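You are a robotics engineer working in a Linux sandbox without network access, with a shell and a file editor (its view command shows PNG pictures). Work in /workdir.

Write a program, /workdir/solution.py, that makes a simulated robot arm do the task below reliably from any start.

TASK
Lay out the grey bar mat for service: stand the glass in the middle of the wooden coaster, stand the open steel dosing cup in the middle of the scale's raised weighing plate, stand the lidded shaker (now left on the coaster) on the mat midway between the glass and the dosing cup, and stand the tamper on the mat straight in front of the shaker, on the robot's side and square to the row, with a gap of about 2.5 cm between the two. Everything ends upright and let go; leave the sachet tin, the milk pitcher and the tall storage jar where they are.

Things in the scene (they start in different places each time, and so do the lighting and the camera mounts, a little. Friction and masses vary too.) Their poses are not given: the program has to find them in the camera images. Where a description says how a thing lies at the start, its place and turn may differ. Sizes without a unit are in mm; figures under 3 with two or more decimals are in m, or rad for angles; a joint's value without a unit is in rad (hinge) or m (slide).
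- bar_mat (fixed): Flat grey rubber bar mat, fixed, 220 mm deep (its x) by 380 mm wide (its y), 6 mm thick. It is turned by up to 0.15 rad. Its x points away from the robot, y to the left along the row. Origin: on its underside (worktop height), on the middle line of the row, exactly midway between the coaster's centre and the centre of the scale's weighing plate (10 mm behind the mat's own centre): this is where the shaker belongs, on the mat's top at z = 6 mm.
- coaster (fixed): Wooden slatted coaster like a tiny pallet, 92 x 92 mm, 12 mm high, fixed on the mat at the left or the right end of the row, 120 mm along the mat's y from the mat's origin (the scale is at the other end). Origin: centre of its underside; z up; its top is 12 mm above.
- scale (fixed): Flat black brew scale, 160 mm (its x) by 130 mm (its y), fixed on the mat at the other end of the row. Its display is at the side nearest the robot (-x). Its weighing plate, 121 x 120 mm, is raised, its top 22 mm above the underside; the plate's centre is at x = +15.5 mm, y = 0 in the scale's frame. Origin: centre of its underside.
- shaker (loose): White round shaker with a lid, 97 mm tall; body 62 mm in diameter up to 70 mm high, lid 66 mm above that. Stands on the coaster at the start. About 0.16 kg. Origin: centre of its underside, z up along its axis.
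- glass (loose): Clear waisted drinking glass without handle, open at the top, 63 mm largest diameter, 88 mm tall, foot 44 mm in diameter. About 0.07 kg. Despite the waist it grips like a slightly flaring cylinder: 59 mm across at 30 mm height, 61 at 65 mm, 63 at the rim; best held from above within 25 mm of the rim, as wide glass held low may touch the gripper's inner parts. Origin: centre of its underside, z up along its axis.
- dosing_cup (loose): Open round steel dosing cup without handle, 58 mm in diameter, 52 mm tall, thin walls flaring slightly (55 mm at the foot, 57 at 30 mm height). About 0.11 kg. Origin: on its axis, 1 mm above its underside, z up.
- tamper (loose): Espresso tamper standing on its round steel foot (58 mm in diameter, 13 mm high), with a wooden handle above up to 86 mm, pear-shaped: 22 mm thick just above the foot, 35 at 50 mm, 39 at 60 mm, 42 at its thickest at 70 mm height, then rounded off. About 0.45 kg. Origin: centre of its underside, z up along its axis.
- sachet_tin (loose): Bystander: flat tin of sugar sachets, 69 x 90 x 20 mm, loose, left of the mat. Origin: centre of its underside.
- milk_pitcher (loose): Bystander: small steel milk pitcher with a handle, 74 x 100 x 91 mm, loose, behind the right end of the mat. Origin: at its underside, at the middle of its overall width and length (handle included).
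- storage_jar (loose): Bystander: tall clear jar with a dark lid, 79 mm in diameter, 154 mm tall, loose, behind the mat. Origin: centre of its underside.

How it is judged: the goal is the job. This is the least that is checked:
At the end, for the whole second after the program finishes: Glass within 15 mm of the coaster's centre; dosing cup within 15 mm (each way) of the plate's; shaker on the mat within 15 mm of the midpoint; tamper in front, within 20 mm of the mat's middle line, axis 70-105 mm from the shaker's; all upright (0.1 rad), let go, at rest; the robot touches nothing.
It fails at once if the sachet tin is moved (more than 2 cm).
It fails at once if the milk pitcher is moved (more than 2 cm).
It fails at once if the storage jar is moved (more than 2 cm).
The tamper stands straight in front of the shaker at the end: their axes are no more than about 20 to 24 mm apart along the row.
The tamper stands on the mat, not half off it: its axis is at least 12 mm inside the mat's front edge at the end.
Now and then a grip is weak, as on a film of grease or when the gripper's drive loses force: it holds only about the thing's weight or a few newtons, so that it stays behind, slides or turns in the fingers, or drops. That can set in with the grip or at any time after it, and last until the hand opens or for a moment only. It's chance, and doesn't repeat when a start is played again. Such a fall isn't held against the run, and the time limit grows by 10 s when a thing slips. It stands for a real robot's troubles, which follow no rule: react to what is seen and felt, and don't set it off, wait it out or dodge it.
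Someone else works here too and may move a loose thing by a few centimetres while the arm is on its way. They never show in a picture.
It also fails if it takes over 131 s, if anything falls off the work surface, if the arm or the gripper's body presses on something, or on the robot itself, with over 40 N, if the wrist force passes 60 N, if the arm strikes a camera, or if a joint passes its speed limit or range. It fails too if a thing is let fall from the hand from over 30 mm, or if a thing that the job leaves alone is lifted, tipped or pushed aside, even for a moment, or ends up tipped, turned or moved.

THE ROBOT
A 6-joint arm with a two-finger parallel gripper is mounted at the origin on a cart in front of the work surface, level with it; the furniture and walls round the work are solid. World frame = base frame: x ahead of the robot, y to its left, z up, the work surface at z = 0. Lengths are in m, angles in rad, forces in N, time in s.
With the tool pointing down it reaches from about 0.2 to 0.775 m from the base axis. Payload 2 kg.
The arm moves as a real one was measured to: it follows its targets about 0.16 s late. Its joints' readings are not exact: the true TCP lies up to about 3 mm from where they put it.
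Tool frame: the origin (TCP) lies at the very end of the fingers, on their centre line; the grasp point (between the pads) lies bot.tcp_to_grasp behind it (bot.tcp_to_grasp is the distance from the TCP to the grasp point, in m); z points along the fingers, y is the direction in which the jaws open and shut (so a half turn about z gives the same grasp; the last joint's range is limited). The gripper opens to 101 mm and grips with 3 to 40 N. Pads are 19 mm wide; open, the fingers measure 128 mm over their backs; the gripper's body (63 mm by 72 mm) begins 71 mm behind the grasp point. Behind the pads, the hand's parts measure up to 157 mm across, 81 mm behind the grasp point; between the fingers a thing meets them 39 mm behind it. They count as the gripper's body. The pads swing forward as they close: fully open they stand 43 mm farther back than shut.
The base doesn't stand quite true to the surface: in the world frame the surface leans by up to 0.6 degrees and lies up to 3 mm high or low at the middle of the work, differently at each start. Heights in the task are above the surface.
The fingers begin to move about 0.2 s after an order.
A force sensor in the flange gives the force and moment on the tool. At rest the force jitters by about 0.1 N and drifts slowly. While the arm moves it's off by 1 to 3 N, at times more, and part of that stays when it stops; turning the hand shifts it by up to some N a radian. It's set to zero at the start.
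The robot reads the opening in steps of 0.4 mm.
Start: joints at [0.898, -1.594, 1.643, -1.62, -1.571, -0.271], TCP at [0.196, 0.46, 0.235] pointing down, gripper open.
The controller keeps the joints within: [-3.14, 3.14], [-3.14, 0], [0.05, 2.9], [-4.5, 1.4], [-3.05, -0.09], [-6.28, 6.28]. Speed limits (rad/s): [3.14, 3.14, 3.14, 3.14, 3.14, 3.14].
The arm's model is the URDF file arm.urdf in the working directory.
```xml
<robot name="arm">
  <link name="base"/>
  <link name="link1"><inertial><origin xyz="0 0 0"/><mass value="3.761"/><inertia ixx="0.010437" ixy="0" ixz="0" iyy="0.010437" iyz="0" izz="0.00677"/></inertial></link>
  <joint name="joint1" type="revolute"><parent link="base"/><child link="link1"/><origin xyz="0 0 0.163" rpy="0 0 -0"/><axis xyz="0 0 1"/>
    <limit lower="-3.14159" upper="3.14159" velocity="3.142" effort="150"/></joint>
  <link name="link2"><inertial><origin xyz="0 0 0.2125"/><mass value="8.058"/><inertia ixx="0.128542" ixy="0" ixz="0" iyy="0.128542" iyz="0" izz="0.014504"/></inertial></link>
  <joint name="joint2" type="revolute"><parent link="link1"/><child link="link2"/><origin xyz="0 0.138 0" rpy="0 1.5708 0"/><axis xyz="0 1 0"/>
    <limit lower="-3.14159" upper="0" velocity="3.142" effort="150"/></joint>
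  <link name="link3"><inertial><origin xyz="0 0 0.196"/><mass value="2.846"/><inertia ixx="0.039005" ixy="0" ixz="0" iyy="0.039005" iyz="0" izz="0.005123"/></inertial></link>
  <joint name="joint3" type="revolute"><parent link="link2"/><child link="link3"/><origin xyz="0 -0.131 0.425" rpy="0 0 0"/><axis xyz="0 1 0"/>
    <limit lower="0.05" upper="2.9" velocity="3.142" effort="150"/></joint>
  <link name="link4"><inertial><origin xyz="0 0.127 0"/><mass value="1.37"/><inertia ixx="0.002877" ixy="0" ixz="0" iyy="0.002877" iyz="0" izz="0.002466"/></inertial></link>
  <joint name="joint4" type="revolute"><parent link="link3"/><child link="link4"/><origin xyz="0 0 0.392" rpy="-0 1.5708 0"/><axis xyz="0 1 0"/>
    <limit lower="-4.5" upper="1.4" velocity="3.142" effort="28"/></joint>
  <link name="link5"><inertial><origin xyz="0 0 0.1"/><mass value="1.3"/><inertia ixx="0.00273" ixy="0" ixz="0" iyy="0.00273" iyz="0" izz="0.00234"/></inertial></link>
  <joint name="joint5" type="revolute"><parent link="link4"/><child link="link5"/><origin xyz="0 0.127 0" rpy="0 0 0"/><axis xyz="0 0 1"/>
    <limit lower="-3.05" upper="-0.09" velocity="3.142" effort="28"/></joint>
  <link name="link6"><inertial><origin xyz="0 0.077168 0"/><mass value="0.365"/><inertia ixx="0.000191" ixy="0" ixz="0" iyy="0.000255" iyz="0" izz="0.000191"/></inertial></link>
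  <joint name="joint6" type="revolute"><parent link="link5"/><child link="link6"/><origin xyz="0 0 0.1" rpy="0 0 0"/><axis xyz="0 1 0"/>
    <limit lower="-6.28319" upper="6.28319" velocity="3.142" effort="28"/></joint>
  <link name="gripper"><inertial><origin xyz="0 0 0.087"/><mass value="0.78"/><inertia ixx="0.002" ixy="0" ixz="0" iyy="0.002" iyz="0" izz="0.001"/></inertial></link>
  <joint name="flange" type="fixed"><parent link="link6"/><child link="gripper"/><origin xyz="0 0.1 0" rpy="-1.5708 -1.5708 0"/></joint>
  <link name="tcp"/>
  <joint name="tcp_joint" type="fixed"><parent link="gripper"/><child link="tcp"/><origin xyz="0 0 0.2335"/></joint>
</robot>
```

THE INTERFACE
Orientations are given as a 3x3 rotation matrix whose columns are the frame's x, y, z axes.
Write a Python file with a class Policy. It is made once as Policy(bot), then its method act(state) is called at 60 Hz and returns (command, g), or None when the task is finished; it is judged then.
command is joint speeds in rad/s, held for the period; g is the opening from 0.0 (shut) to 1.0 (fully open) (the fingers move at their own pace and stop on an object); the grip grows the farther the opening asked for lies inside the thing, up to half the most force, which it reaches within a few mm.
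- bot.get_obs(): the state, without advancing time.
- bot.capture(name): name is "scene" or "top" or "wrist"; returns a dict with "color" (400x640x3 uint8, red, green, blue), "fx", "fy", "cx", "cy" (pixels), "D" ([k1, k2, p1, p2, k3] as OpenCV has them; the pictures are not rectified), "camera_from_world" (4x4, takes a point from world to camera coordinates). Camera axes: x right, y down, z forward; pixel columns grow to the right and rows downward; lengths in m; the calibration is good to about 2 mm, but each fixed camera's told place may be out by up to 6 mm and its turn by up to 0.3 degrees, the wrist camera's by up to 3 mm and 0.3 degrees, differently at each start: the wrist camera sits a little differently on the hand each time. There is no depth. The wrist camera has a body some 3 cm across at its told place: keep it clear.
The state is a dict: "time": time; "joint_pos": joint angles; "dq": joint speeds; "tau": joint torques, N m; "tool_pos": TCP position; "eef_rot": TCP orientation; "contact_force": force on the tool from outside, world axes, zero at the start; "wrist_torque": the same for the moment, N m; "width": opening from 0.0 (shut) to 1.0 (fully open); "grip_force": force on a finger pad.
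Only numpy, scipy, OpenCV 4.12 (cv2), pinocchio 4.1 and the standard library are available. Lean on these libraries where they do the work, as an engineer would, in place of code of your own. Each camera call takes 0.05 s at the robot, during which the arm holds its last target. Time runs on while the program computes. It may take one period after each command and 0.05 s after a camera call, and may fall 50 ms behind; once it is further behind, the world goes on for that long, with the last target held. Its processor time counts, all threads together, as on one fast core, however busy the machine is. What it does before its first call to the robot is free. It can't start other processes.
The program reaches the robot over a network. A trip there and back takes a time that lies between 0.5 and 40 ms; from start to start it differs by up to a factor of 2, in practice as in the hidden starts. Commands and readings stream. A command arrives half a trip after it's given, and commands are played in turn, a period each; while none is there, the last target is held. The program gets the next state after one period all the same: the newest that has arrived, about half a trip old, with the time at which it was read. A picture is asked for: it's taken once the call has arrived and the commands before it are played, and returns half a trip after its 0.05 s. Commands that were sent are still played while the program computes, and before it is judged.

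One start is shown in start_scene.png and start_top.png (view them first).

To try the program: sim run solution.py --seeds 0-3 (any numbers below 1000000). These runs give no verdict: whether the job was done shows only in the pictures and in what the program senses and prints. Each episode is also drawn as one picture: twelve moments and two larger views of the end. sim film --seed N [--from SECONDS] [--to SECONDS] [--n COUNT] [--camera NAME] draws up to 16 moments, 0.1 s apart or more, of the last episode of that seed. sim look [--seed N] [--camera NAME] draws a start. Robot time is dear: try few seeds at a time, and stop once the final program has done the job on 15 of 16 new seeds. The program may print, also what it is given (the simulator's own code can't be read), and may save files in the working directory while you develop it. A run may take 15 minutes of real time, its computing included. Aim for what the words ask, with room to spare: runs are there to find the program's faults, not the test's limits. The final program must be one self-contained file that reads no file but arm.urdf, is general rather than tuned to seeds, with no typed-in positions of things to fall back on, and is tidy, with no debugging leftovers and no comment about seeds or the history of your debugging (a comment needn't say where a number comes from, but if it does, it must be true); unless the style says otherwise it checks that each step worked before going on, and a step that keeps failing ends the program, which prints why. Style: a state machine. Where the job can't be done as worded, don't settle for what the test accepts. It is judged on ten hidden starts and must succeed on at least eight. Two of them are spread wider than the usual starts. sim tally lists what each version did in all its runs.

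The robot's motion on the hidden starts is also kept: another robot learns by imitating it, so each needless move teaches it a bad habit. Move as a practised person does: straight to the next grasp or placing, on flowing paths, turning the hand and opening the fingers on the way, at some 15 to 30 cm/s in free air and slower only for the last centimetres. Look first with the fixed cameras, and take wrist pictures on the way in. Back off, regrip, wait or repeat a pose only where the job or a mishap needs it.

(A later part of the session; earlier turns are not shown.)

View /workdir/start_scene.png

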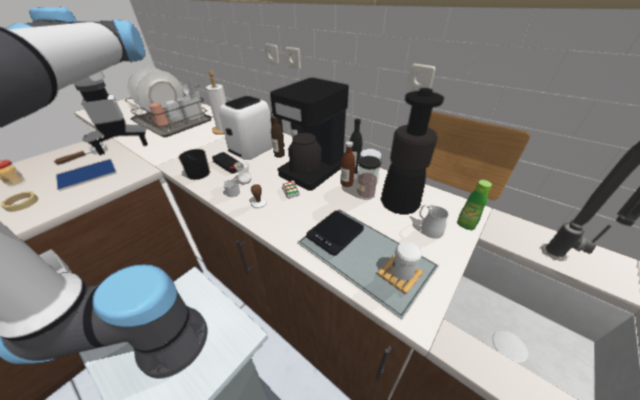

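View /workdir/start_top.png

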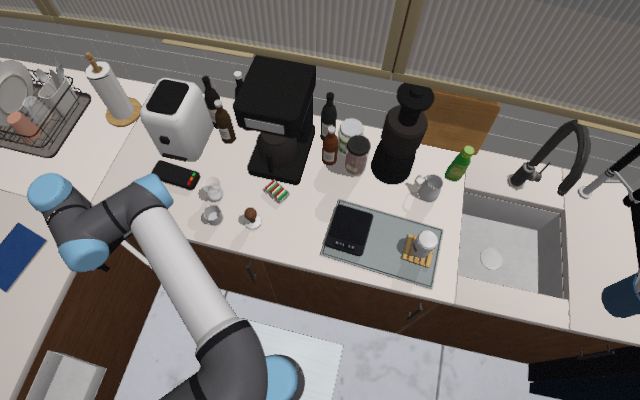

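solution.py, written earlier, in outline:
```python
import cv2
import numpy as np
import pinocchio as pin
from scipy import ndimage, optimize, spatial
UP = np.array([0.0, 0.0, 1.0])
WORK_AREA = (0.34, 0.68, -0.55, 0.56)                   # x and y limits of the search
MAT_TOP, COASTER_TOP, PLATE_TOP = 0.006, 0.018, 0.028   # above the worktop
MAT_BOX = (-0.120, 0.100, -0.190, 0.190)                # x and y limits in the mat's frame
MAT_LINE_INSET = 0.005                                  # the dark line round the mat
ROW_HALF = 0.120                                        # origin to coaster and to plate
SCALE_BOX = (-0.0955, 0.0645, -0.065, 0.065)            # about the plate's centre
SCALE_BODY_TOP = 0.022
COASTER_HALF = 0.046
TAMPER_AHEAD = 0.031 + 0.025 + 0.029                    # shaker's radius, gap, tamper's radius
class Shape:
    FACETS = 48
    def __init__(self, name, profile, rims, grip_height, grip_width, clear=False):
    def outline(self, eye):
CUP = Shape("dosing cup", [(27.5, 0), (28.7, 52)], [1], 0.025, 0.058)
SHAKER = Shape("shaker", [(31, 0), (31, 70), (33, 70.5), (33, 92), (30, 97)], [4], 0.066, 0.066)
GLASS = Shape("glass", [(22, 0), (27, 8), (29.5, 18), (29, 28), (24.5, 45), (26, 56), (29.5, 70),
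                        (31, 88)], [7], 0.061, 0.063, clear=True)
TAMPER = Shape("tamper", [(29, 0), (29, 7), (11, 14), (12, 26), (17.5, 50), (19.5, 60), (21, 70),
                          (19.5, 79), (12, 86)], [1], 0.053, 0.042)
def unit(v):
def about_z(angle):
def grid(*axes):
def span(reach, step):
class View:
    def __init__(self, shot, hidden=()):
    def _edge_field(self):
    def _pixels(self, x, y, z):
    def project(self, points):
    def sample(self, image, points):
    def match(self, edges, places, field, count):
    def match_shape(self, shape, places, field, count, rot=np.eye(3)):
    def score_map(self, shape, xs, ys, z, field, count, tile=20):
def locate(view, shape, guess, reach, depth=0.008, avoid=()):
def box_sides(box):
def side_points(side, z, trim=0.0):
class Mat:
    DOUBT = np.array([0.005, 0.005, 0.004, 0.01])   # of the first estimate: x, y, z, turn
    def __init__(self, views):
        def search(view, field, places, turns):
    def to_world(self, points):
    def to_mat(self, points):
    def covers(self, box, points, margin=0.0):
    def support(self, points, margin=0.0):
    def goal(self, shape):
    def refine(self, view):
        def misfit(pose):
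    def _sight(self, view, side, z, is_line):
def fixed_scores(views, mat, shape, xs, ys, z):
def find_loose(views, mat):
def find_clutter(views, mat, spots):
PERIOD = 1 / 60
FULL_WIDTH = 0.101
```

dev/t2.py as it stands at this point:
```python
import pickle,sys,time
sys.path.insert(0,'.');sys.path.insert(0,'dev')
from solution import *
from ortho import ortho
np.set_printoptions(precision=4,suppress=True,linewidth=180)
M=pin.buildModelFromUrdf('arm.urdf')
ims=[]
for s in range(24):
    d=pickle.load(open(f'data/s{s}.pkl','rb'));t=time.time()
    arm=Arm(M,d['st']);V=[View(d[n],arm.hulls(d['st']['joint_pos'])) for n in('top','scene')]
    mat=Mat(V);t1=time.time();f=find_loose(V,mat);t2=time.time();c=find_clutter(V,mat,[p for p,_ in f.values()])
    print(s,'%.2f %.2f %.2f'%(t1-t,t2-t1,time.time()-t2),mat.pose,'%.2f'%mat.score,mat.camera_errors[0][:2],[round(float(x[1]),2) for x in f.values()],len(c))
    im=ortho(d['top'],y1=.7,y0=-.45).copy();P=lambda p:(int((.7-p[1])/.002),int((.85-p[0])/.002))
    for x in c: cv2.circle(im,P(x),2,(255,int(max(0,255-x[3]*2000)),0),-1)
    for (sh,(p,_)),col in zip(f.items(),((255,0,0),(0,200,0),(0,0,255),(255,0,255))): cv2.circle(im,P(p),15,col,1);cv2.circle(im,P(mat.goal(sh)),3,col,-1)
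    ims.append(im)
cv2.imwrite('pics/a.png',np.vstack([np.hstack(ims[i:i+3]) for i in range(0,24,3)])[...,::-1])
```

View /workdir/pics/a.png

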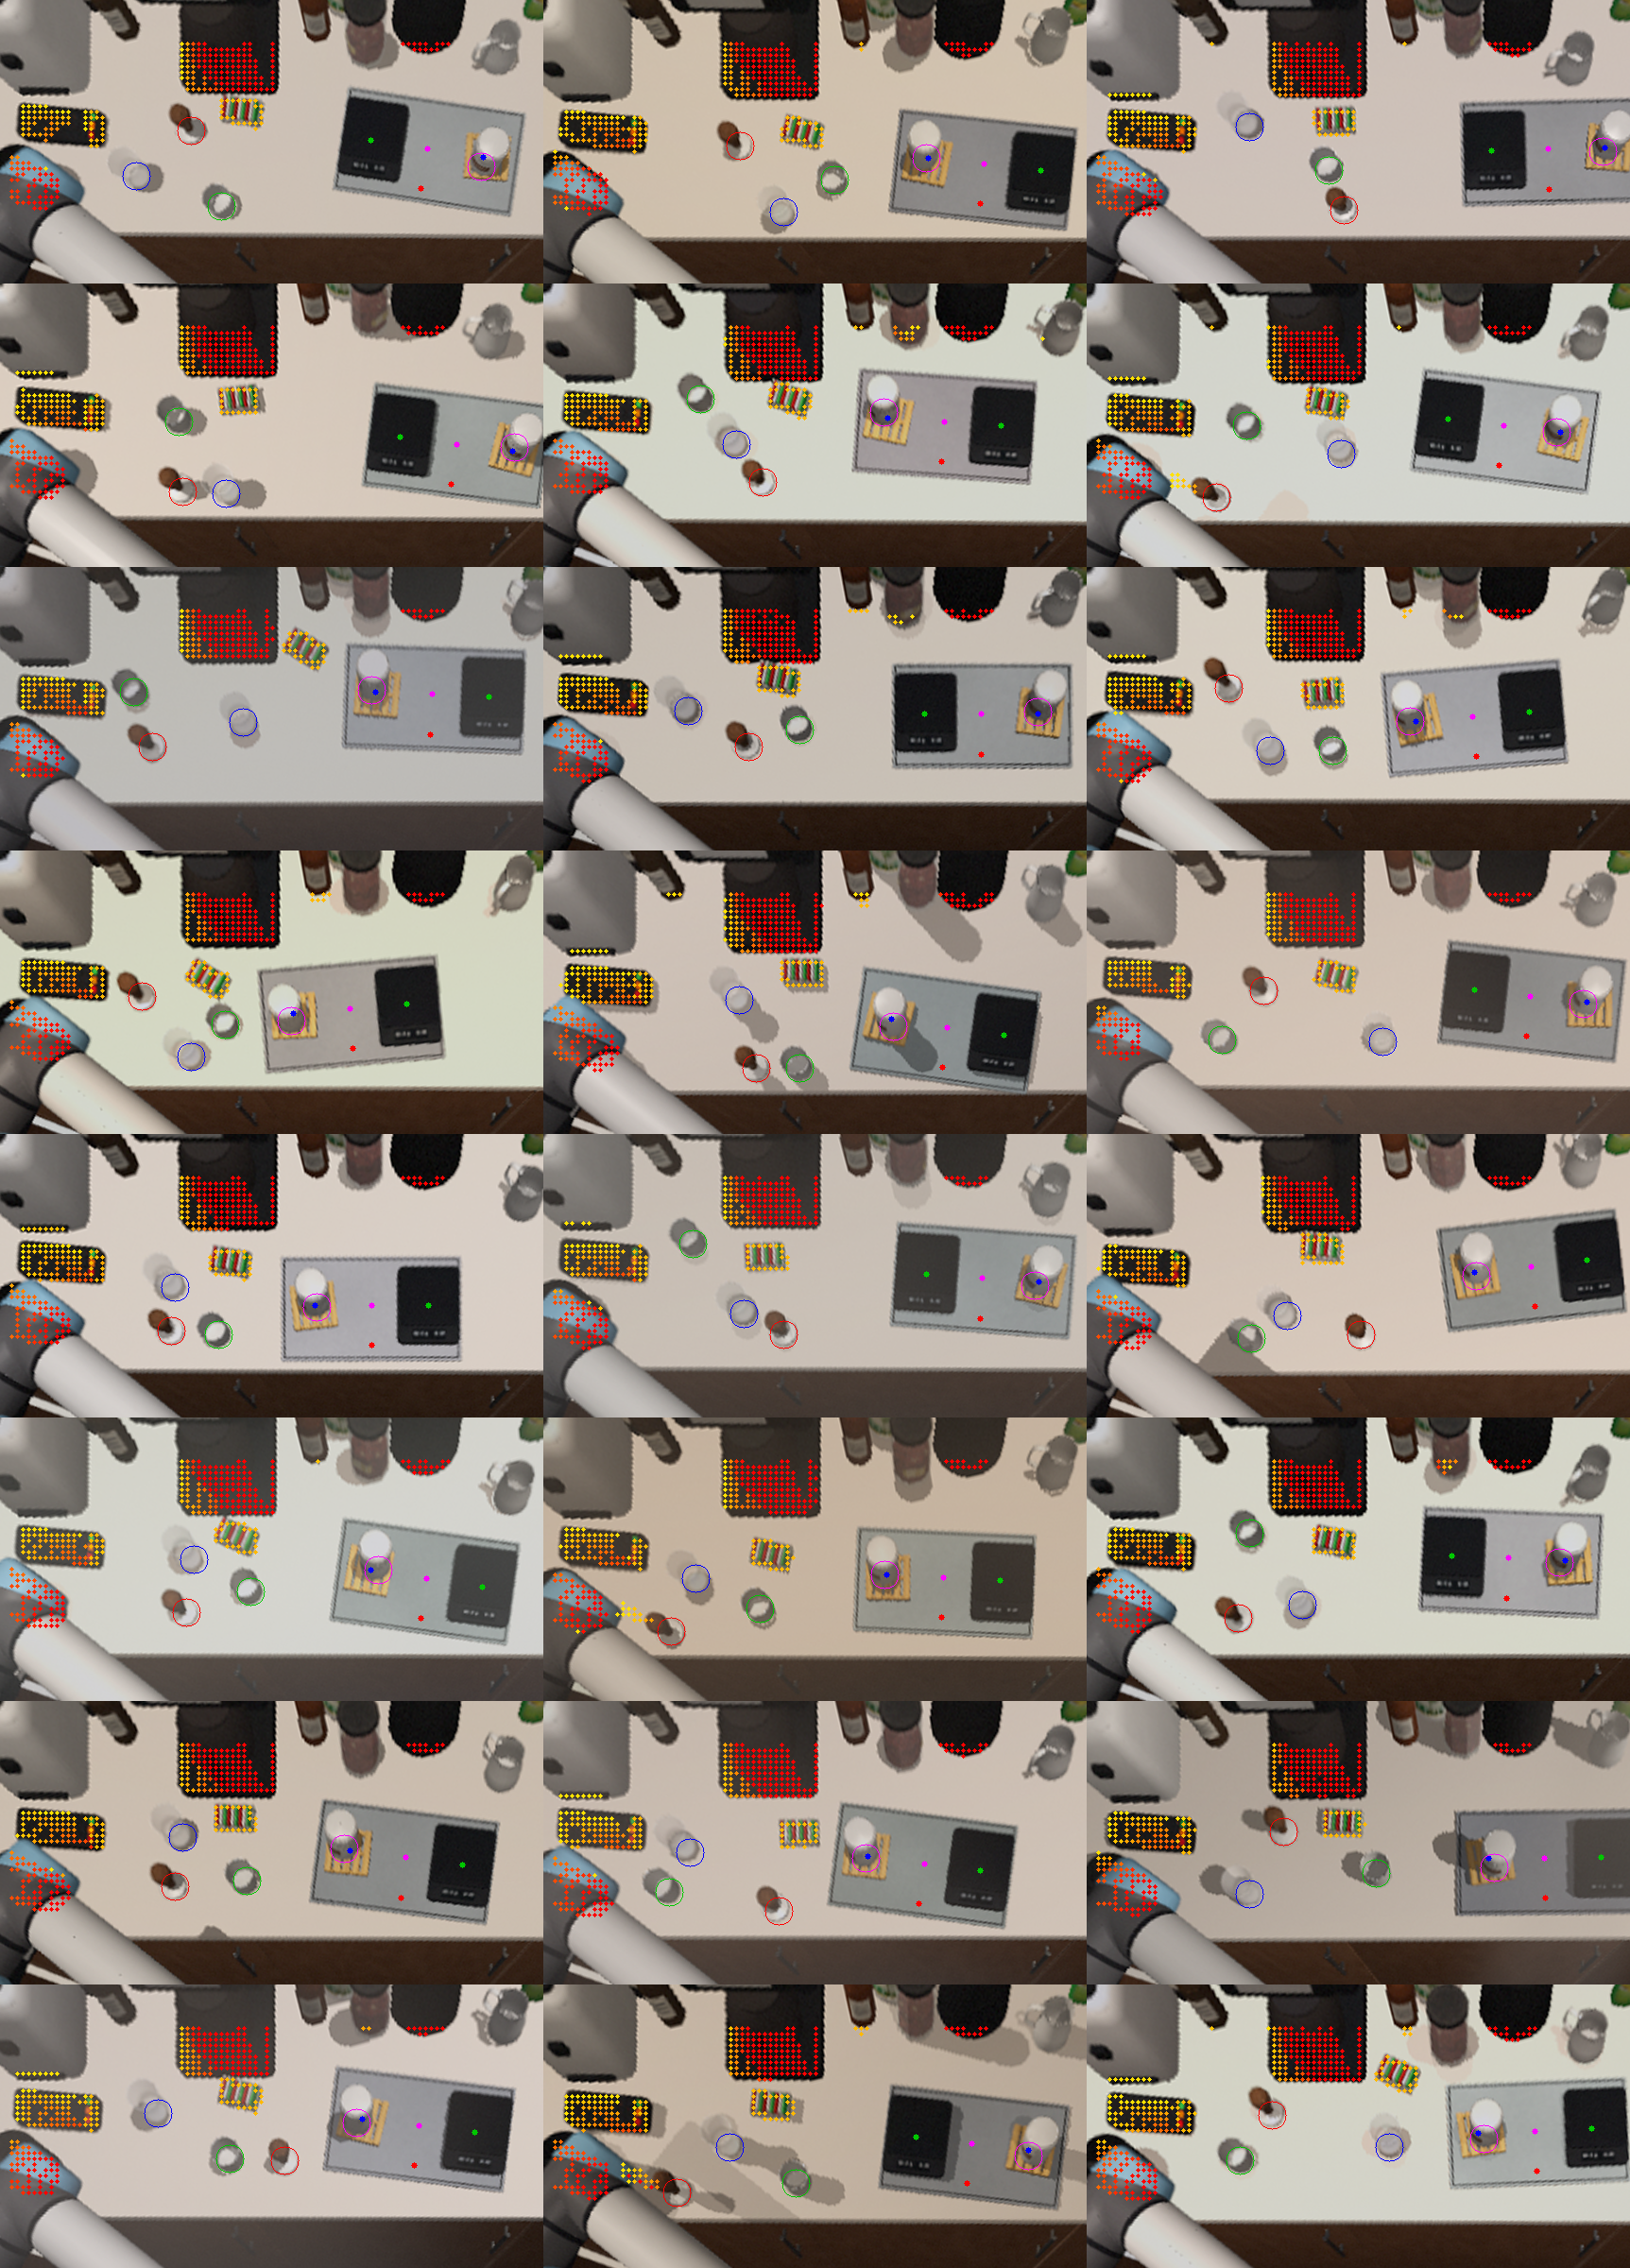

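```bash
cd /workdir; cat > dev/tail.py <<'E'

import pickle, time as _t
np.set_printoptions(precision=4,suppress=True,linewidth=200)
_P=Policy;_locate=locate;LOG=dict(st=[],shots=[],loc=[],ev=[])
def locate(view,shape,guess,reach,**k):
    p,s=_locate(view,shape,guess,reach,**k);LOG['loc'].append((len(LOG['shots'])-1,shape.name,guess.copy(),p.copy(),float(s),reach,k.get('depth')));return p,s
class _Bot:
    def __init__(s,b,p):s.b=b;s.p=p
    def capture(s,n):
        c=s.b.capture(n);LOG['shots'].append(dict(c,name=n,t=s.p.state['time'],width=s.p.width,mat=None if s.p.mat is None else s.p.mat.pose.copy()));return c
class Policy(_P):
    def __init__(s,bot):
        super().__init__(bot);s.bot=_Bot(bot,s)
    def run(s):
        step=s.survey
        try:
            while step:
                LOG['ev'].append((s.state['time'],step.__name__))
                if step.__name__ in('search','stand_up'):print('  t=%.2f'%s.state['time'],step.__name__)
                step=yield from step()
        except Stuck as w: print('STUCK',w)
        else: print('finished')
    def act(s,st):
        try: r=super().act(st)
        except Exception:
            import traceback;traceback.print_exc();print(traceback.format_exc());r=None
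        LOG['st'].append((st,s.arm.pose.copy(),s.opening))
        if r is None:
            print('mat',s.mat.pose,'d',s.mat.pose-s.mat.first)
            print('err mm',{k.name[:3]:((v-s.mat.goal(k))*1000).round(1).tolist() for k,v in s.spots.items()})
            LOG['mount']=s.mount.homogeneous;LOG['mat']=s.mat;LOG['mat']=dict(s.mat.__dict__)
            n='data/run_%d.pkl'%(_t.time_ns()//1000%10**10);pickle.dump(LOG,open(n,'wb'));print(n)
        return r
E
cat > dev/go.sh <<'E'
cd /workdir; cat solution.py dev/tail.py $2 > dev/dbg.py; sim run dev/dbg.py --seeds $1 > dev/last.txt; cat dev/last.txt
python3 - <<'P'
import re,os
seed=None
for l in open('dev/last.txt'):
    m=re.match(r'seed (\d+):',l)
    if m:seed=m[1]
    m=re.search(r'data/run_\d+.pkl',l)
    if m:os.rename(m[0],f'data/r{seed}.pkl')
P
E
cat > dev/show.py <<'E'
import pickle,sys
sys.path.insert(0,'.')
from solution import *
np.set_printoptions(precision=4,suppress=True,linewidth=200)
SH={s.name:s for s in ORDER}
def mk(L,i):
    sh=L['shots'][i]
    if sh['name']!='wrist':return View(sh)
    hand=pin.SE3(np.linalg.inv(sh['camera_from_world']))*pin.SE3(L['mount'])
    return View(sh,[h@hand.rotation.T+hand.translation for h in hand_hulls(sh['width'])])
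def draw(v,im,e,col):
    for a,b in v.project(e): cv2.line(im,tuple((a*16).astype(int)),tuple((b*16).astype(int)),col,1,cv2.LINE_AA,4)
if __name__=='__main__':
  L=pickle.load(open(f'data/r{sys.argv[1]}.pkl','rb'));t0,t1=map(float,sys.argv[2:4]) if len(sys.argv)>2 else (0,999)
  print([(round(t,2),n) for t,n in L['ev']]);ims=[]
  for i,sh in enumerate(L['shots']):
    if i<3 or not t0<sh['t']<t1:continue
    v=mk(L,i);im=v.color.copy();im[...,2][v.clear<.5]|=96
    for j,n,g,p,s,r,d in L['loc']:
        if j==i:
            print(i,'%.2f'%sh['t'],n[:6],p,((p-g)*1000).round(1),'%.2f'%s,'eye z %.3f'%v.eye[2],sh['mat'])
            draw(v,im,SH[n].outline(v.eye-p)[::2]+p,(0,255,0) if s>SEEN else (255,0,0))
    cv2.putText(im,'%d t=%.1f'%(i,sh['t']),(5,390),0,.9,(255,255,0),2);ims.append(cv2.resize(im,None,fx=.625,fy=.625,interpolation=cv2.INTER_AREA))
  while len(ims)%5:ims.append(ims[0]*0)
  cv2.imwrite('pics/a.png',np.vstack([np.hstack(ims[i:i+5]) for i in range(0,len(ims),5)])[...,::-1])
E
bash dev/go.sh 1; python3 dev/show.py 1
```

View /workdir/pics/a.png

```text
seed 1: ran (11.52 s, 0.33 s of it while the program computed)
  peaks (forces smoothed over 0.04 s; joint_speed as a share of its limit): {'wrist_N': 6.45, 'joint_speed': 0.5}
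  printed:
    The dosing cup does not stand where it should.
      t=9.20 search
    STUCK the shaker is lost
    mat [ 0.4954 -0.2753  0.0576 -0.1018] d [-0.0071 -0.0415  0.0576  0.0082]
    err mm {'tam': [141.6, 544.5, -73.6], 'dos': [-23.6, 19.7, -2.9], 'gla': [-103.7, 334.7, -84.2], 'sha': [20.3, 164.8, -45.6]}
    data/run_2185828718.pkl
seed 1 drawn, picture: /workdir/pics/film_27_1.png
1 run
[(0.0, 'survey'), (0.0, 'approach'), (3.38, 'grip'), (3.82, 'carry'), (7.11, 'release'), (7.36, 'approach'), (9.2, 'search')]
3 2.19 dosing [ 0.4608  0.0794 -0.0087] [-7.2 -2.9 -8.7] 0.17 eye z 0.329 [ 0.5025 -0.2337  0.     -0.11  ]
3 2.19 glass [ 0.4038  0.1788 -0.0087] [  3.8 -11.5  -8.7] 1.02 eye z 0.329 [ 0.5025 -0.2337  0.     -0.11  ]
3 2.19 tamper [ 0.5524  0.2778 -0.01  ] [ 12.4  -4.4 -10. ] 1.05 eye z 0.329 [ 0.5025 -0.2337  0.     -0.11  ]
4 2.65 dosing [ 0.4674  0.0704 -0.006 ] [ -0.6 -11.8  -6. ] 1.05 eye z 0.283 [ 0.5025 -0.2337  0.     -0.11  ]
5 2.87 dosing [ 0.4666  0.0716 -0.0007] [-0.8  1.2 -0.7] 1.10 eye z 0.250 [ 0.5025 -0.2337  0.     -0.11  ]
6 5.38 dosing [ 0.4433 -0.2075  0.0561] [-2.3 -2.8  4.7] 0.77 eye z 0.241 [ 0.5025 -0.2337  0.     -0.11  ]
7 5.92 dosing [ 0.4749 -0.3451  0.0865] [-0.4  0.2  1.3] 0.85 eye z 0.270 [ 0.4966 -0.2722  0.0507 -0.1013]
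8 7.94 dosing [ 0.4596 -0.375   0.0827] [-24.2  18.4  -5.3] 0.51 eye z 0.298 [ 0.496  -0.274   0.054  -0.1015]
9 8.61 shaker [ 0.5149 -0.1234  0.058 ] [ -0.8 -12.9  -8. ] 0.27 eye z 0.335 [ 0.4947 -0.2775  0.06   -0.1027]
10 9.03 shaker [ 0.5066 -0.1243  0.0542] [ -9.  -13.8  -9.3] 0.41 eye z 0.320 [ 0.4954 -0.2753  0.0576 -0.1018]
11 9.20 shaker [ 0.515  -0.1157  0.0602] [-0.6 -5.2 -3.3] 0.38 eye z 0.302 [ 0.4954 -0.2753  0.0576 -0.1018]
12 10.17 shaker [ 0.5166 -0.1129  0.0576] [ 0.9 -2.5 -6. ] 0.40 eye z 0.334 [ 0.4954 -0.2753  0.0576 -0.1018]
```

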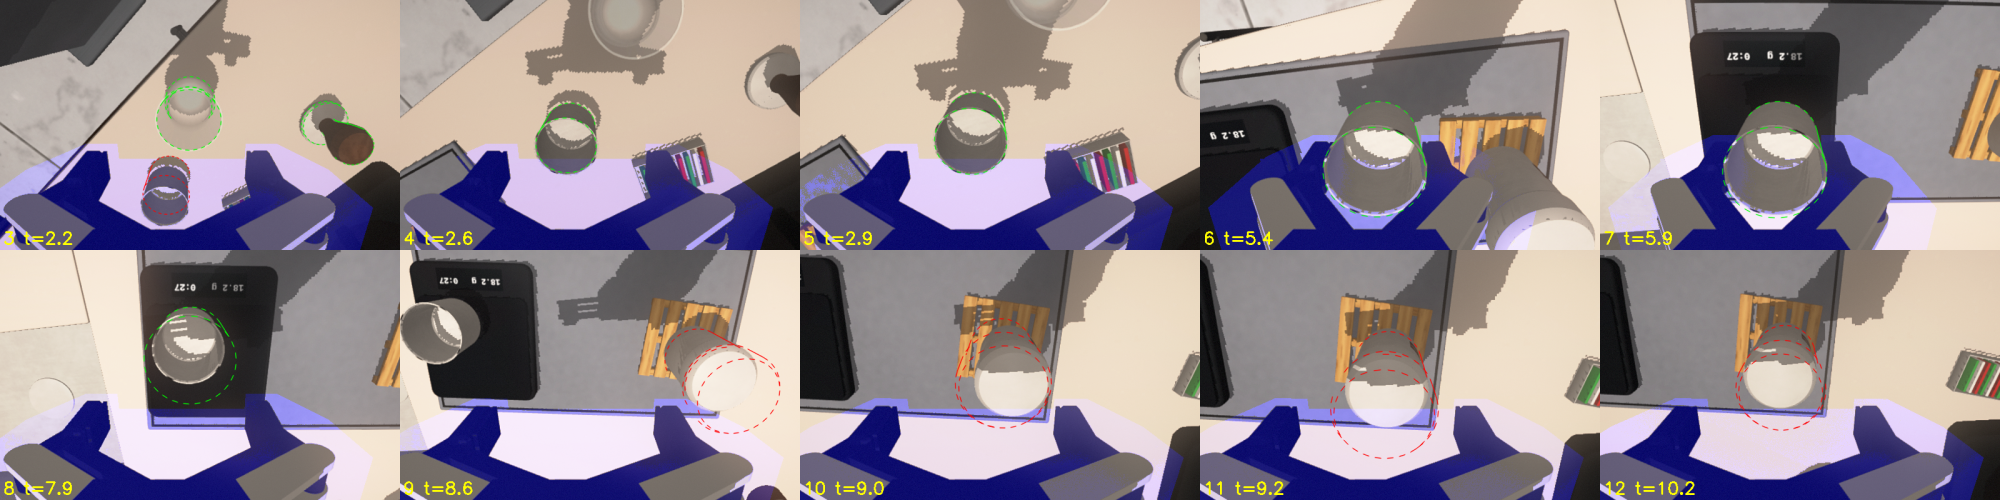

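```bash
cd /workdir; cat > dev/t3.py <<'E'
import pickle,sys
sys.path.insert(0,'dev')
from show import *
L=pickle.load(open('data/r1.pkl','rb'))
def rep(mat,v,im):
    line = np.add(MAT_BOX, np.array([1, -1, 1, -1]) * MAT_LINE_INSET);eye=mat.to_mat(v.eye);o=''
    for nm,box,il in(('L',line,True),('S',mat.scale_box,False)):
        for side in box_sides(box):
            z=MAT_TOP if il or eye[:2]@side[0]>side[1] else SCALE_BODY_TOP
            r=mat._sight(v,side,z,il)
            if len(r):
                P=np.c_[r[:,:2],np.full(len(r),z+mat.pose[2])];e=(mat.to_mat(P)[:,:2]@side[0]-side[1])*1000
                o+=' %s%s n%d %.1f±%.1f sl%.2f|'%(nm,side[0],len(r),e.mean(),e.std(),(r[:,2:4]@side[0]).mean())
                for p in v.project(P):cv2.circle(im,tuple(p.astype(int)),2,(255,0,0),-1)
    print(o)
ims=[]
mat=Mat([mk(L,1),mk(L,2)])
for i in range(4,11):
    v=mk(L,i);im=v.color.copy();rep(mat,v,im);ims.append(im)
for s in(3,22):
    log,pics=pickle.load(open(f'data/v{s}.pkl','rb'));mat=Mat([View(p) for p in pics[:2]]);print(s)
    for p in pics[10:22]:
        v=View(p);v.clear[262:]=0;im=v.color.copy();rep(mat,v,im)
    ims.append(im)
cv2.imwrite('pics/a.png',np.vstack([np.hstack(ims[i:i+3]) for i in range(0,9,3)])[...,::-1])
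E
python3 dev/t3.py
```

View /workdir/pics/a.png

```text


 L(-1, 0) n30 -4.1±0.7 sl0.12| L(0, 1) n12 -10.3±0.3 sl-0.52| S(-1, 0) n5 -12.5±0.3 sl0.18|
 L(1, 0) n7 -0.6±0.2 sl-0.80| S(0, 1) n9 -9.1±0.4 sl-0.13| S(0, -1) n9 9.6±0.3 sl-0.39|
 L(1, 0) n5 -0.6±0.4 sl-0.68| S(0, 1) n13 -8.8±0.3 sl-0.26| S(0, -1) n6 9.6±0.8 sl-0.21|
 L(0, 1) n9 -10.8±0.2 sl-0.51| S(1, 0) n5 11.0±0.3 sl-0.46| S(0, 1) n13 -11.5±0.5 sl0.23| S(0, -1) n5 11.1±0.5 sl-0.65|
 L(0, 1) n15 -11.2±0.5 sl-0.22| S(1, 0) n5 11.6±0.2 sl-0.46| S(0, 1) n9 -13.0±0.0 sl0.56|
3



 L(0, 1) n16 1.3±0.6 sl0.53|
 L(0, 1) n13 -6.8±0.7 sl0.23| S(1, 0) n10 9.0±0.3 sl-0.49| S(-1, 0) n8 -10.1±0.2 sl0.04| S(0, -1) n13 3.5±0.6 sl-0.60|
 L(0, 1) n4 -5.9±0.6 sl0.08| S(1, 0) n9 8.7±0.2 sl-0.47| S(-1, 0) n8 -9.7±0.2 sl0.02| S(0, 1) n8 -4.8±0.3 sl0.08| S(0, -1) n13 3.2±0.5 sl-0.44|
 S(1, 0) n9 8.6±0.2 sl-0.47| S(-1, 0) n6 -9.7±0.2 sl0.02| S(0, 1) n9 -5.2±0.3 sl0.07| S(0, -1) n13 3.2±0.5 sl-0.44|
 S(1, 0) n7 8.3±0.2 sl-0.47| S(-1, 0) n6 -9.7±0.2 sl0.02| S(0, 1) n12 -4.7±0.3 sl0.02| S(0, -1) n13 3.2±0.5 sl-0.38|
 S(1, 0) n8 7.8±0.3 sl-0.47| S(-1, 0) n9 -9.1±0.3 sl0.02| S(0, 1) n12 -5.1±0.2 sl-0.28| S(0, -1) n10 3.4±0.5 sl-0.08|
 L(0, -1) n10 0.8±0.6 sl-0.53| S(1, 0) n10 7.6±0.3 sl-0.47| S(-1, 0) n10 -9.3±0.2 sl0.02| S(0, 1) n13 -5.7±0.3 sl-0.48| S(0, -1) n7 3.3±0.5 sl0.12|
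 L(0, -1) n10 0.9±0.7 sl-0.52| S(1, 0) n10 7.6±0.2 sl-0.47| S(-1, 0) n10 -9.3±0.3 sl0.02| S(0, 1) n13 -5.8±0.2 sl-0.49| S(0, -1) n10 3.2±0.4 sl0.12|
 L(0, -1) n10 0.9±0.6 sl-0.52| S(1, 0) n9 7.6±0.2 sl-0.47| S(-1, 0) n10 -9.3±0.2 sl0.02| S(0, 1) n13 -5.8±0.2 sl-0.49| S(0, -1) n8 3.1±0.6 sl0.12|
22
 L(0, 1) n4 -6.0±0.0 sl0.76|
 L(0, 1) n5 -5.5±0.0 sl0.75|
 L(0, 1) n9 -6.0±0.4 sl0.72|
 L(-1, 0) n5 -7.6±0.2 sl0.04| L(0, 1) n18 -6.1±0.7 sl0.48|
 L(-1, 0) n6 -7.4±0.2 sl0.00| L(0, 1) n18 -5.8±0.6 sl0.15|
 L(0, 1) n18 -5.6±0.5 sl0.00|
 L(0, 1) n18 -5.6±0.4 sl-0.00|
 L(0, 1) n18 -5.7±0.4 sl-0.05| S(1, 0) n4 12.8±0.2 sl-0.52|
 L(0, 1) n18 -5.7±0.2 sl-0.34| S(1, 0) n10 12.2±0.3 sl-0.52| S(-1, 0) n10 -13.0±0.0 sl0.06| S(0, -1) n7 2.7±0.4 sl-0.68|
 L(0, 1) n10 -5.9±0.2 sl-0.53| S(-1, 0) n10 -13.0±0.0 sl0.07| S(0, 1) n6 -3.9±0.3 sl0.11| S(0, -1) n13 2.4±0.7 sl-0.48|
 L(0, 1) n10 -5.9±0.2 sl-0.54| S(1, 0) n4 12.1±0.4 sl-0.52| S(-1, 0) n10 -13.0±0.0 sl0.07| S(0, 1) n7 -4.1±0.2 sl0.10| S(0, -1) n13 2.3±0.7 sl-0.47|
 L(0, 1) n10 -5.9±0.2 sl-0.54| S(-1, 0) n10 -13.0±0.0 sl0.07| S(0, 1) n7 -4.1±0.2 sl0.10| S(0, -1) n13 2.3±0.7 sl-0.47|
```

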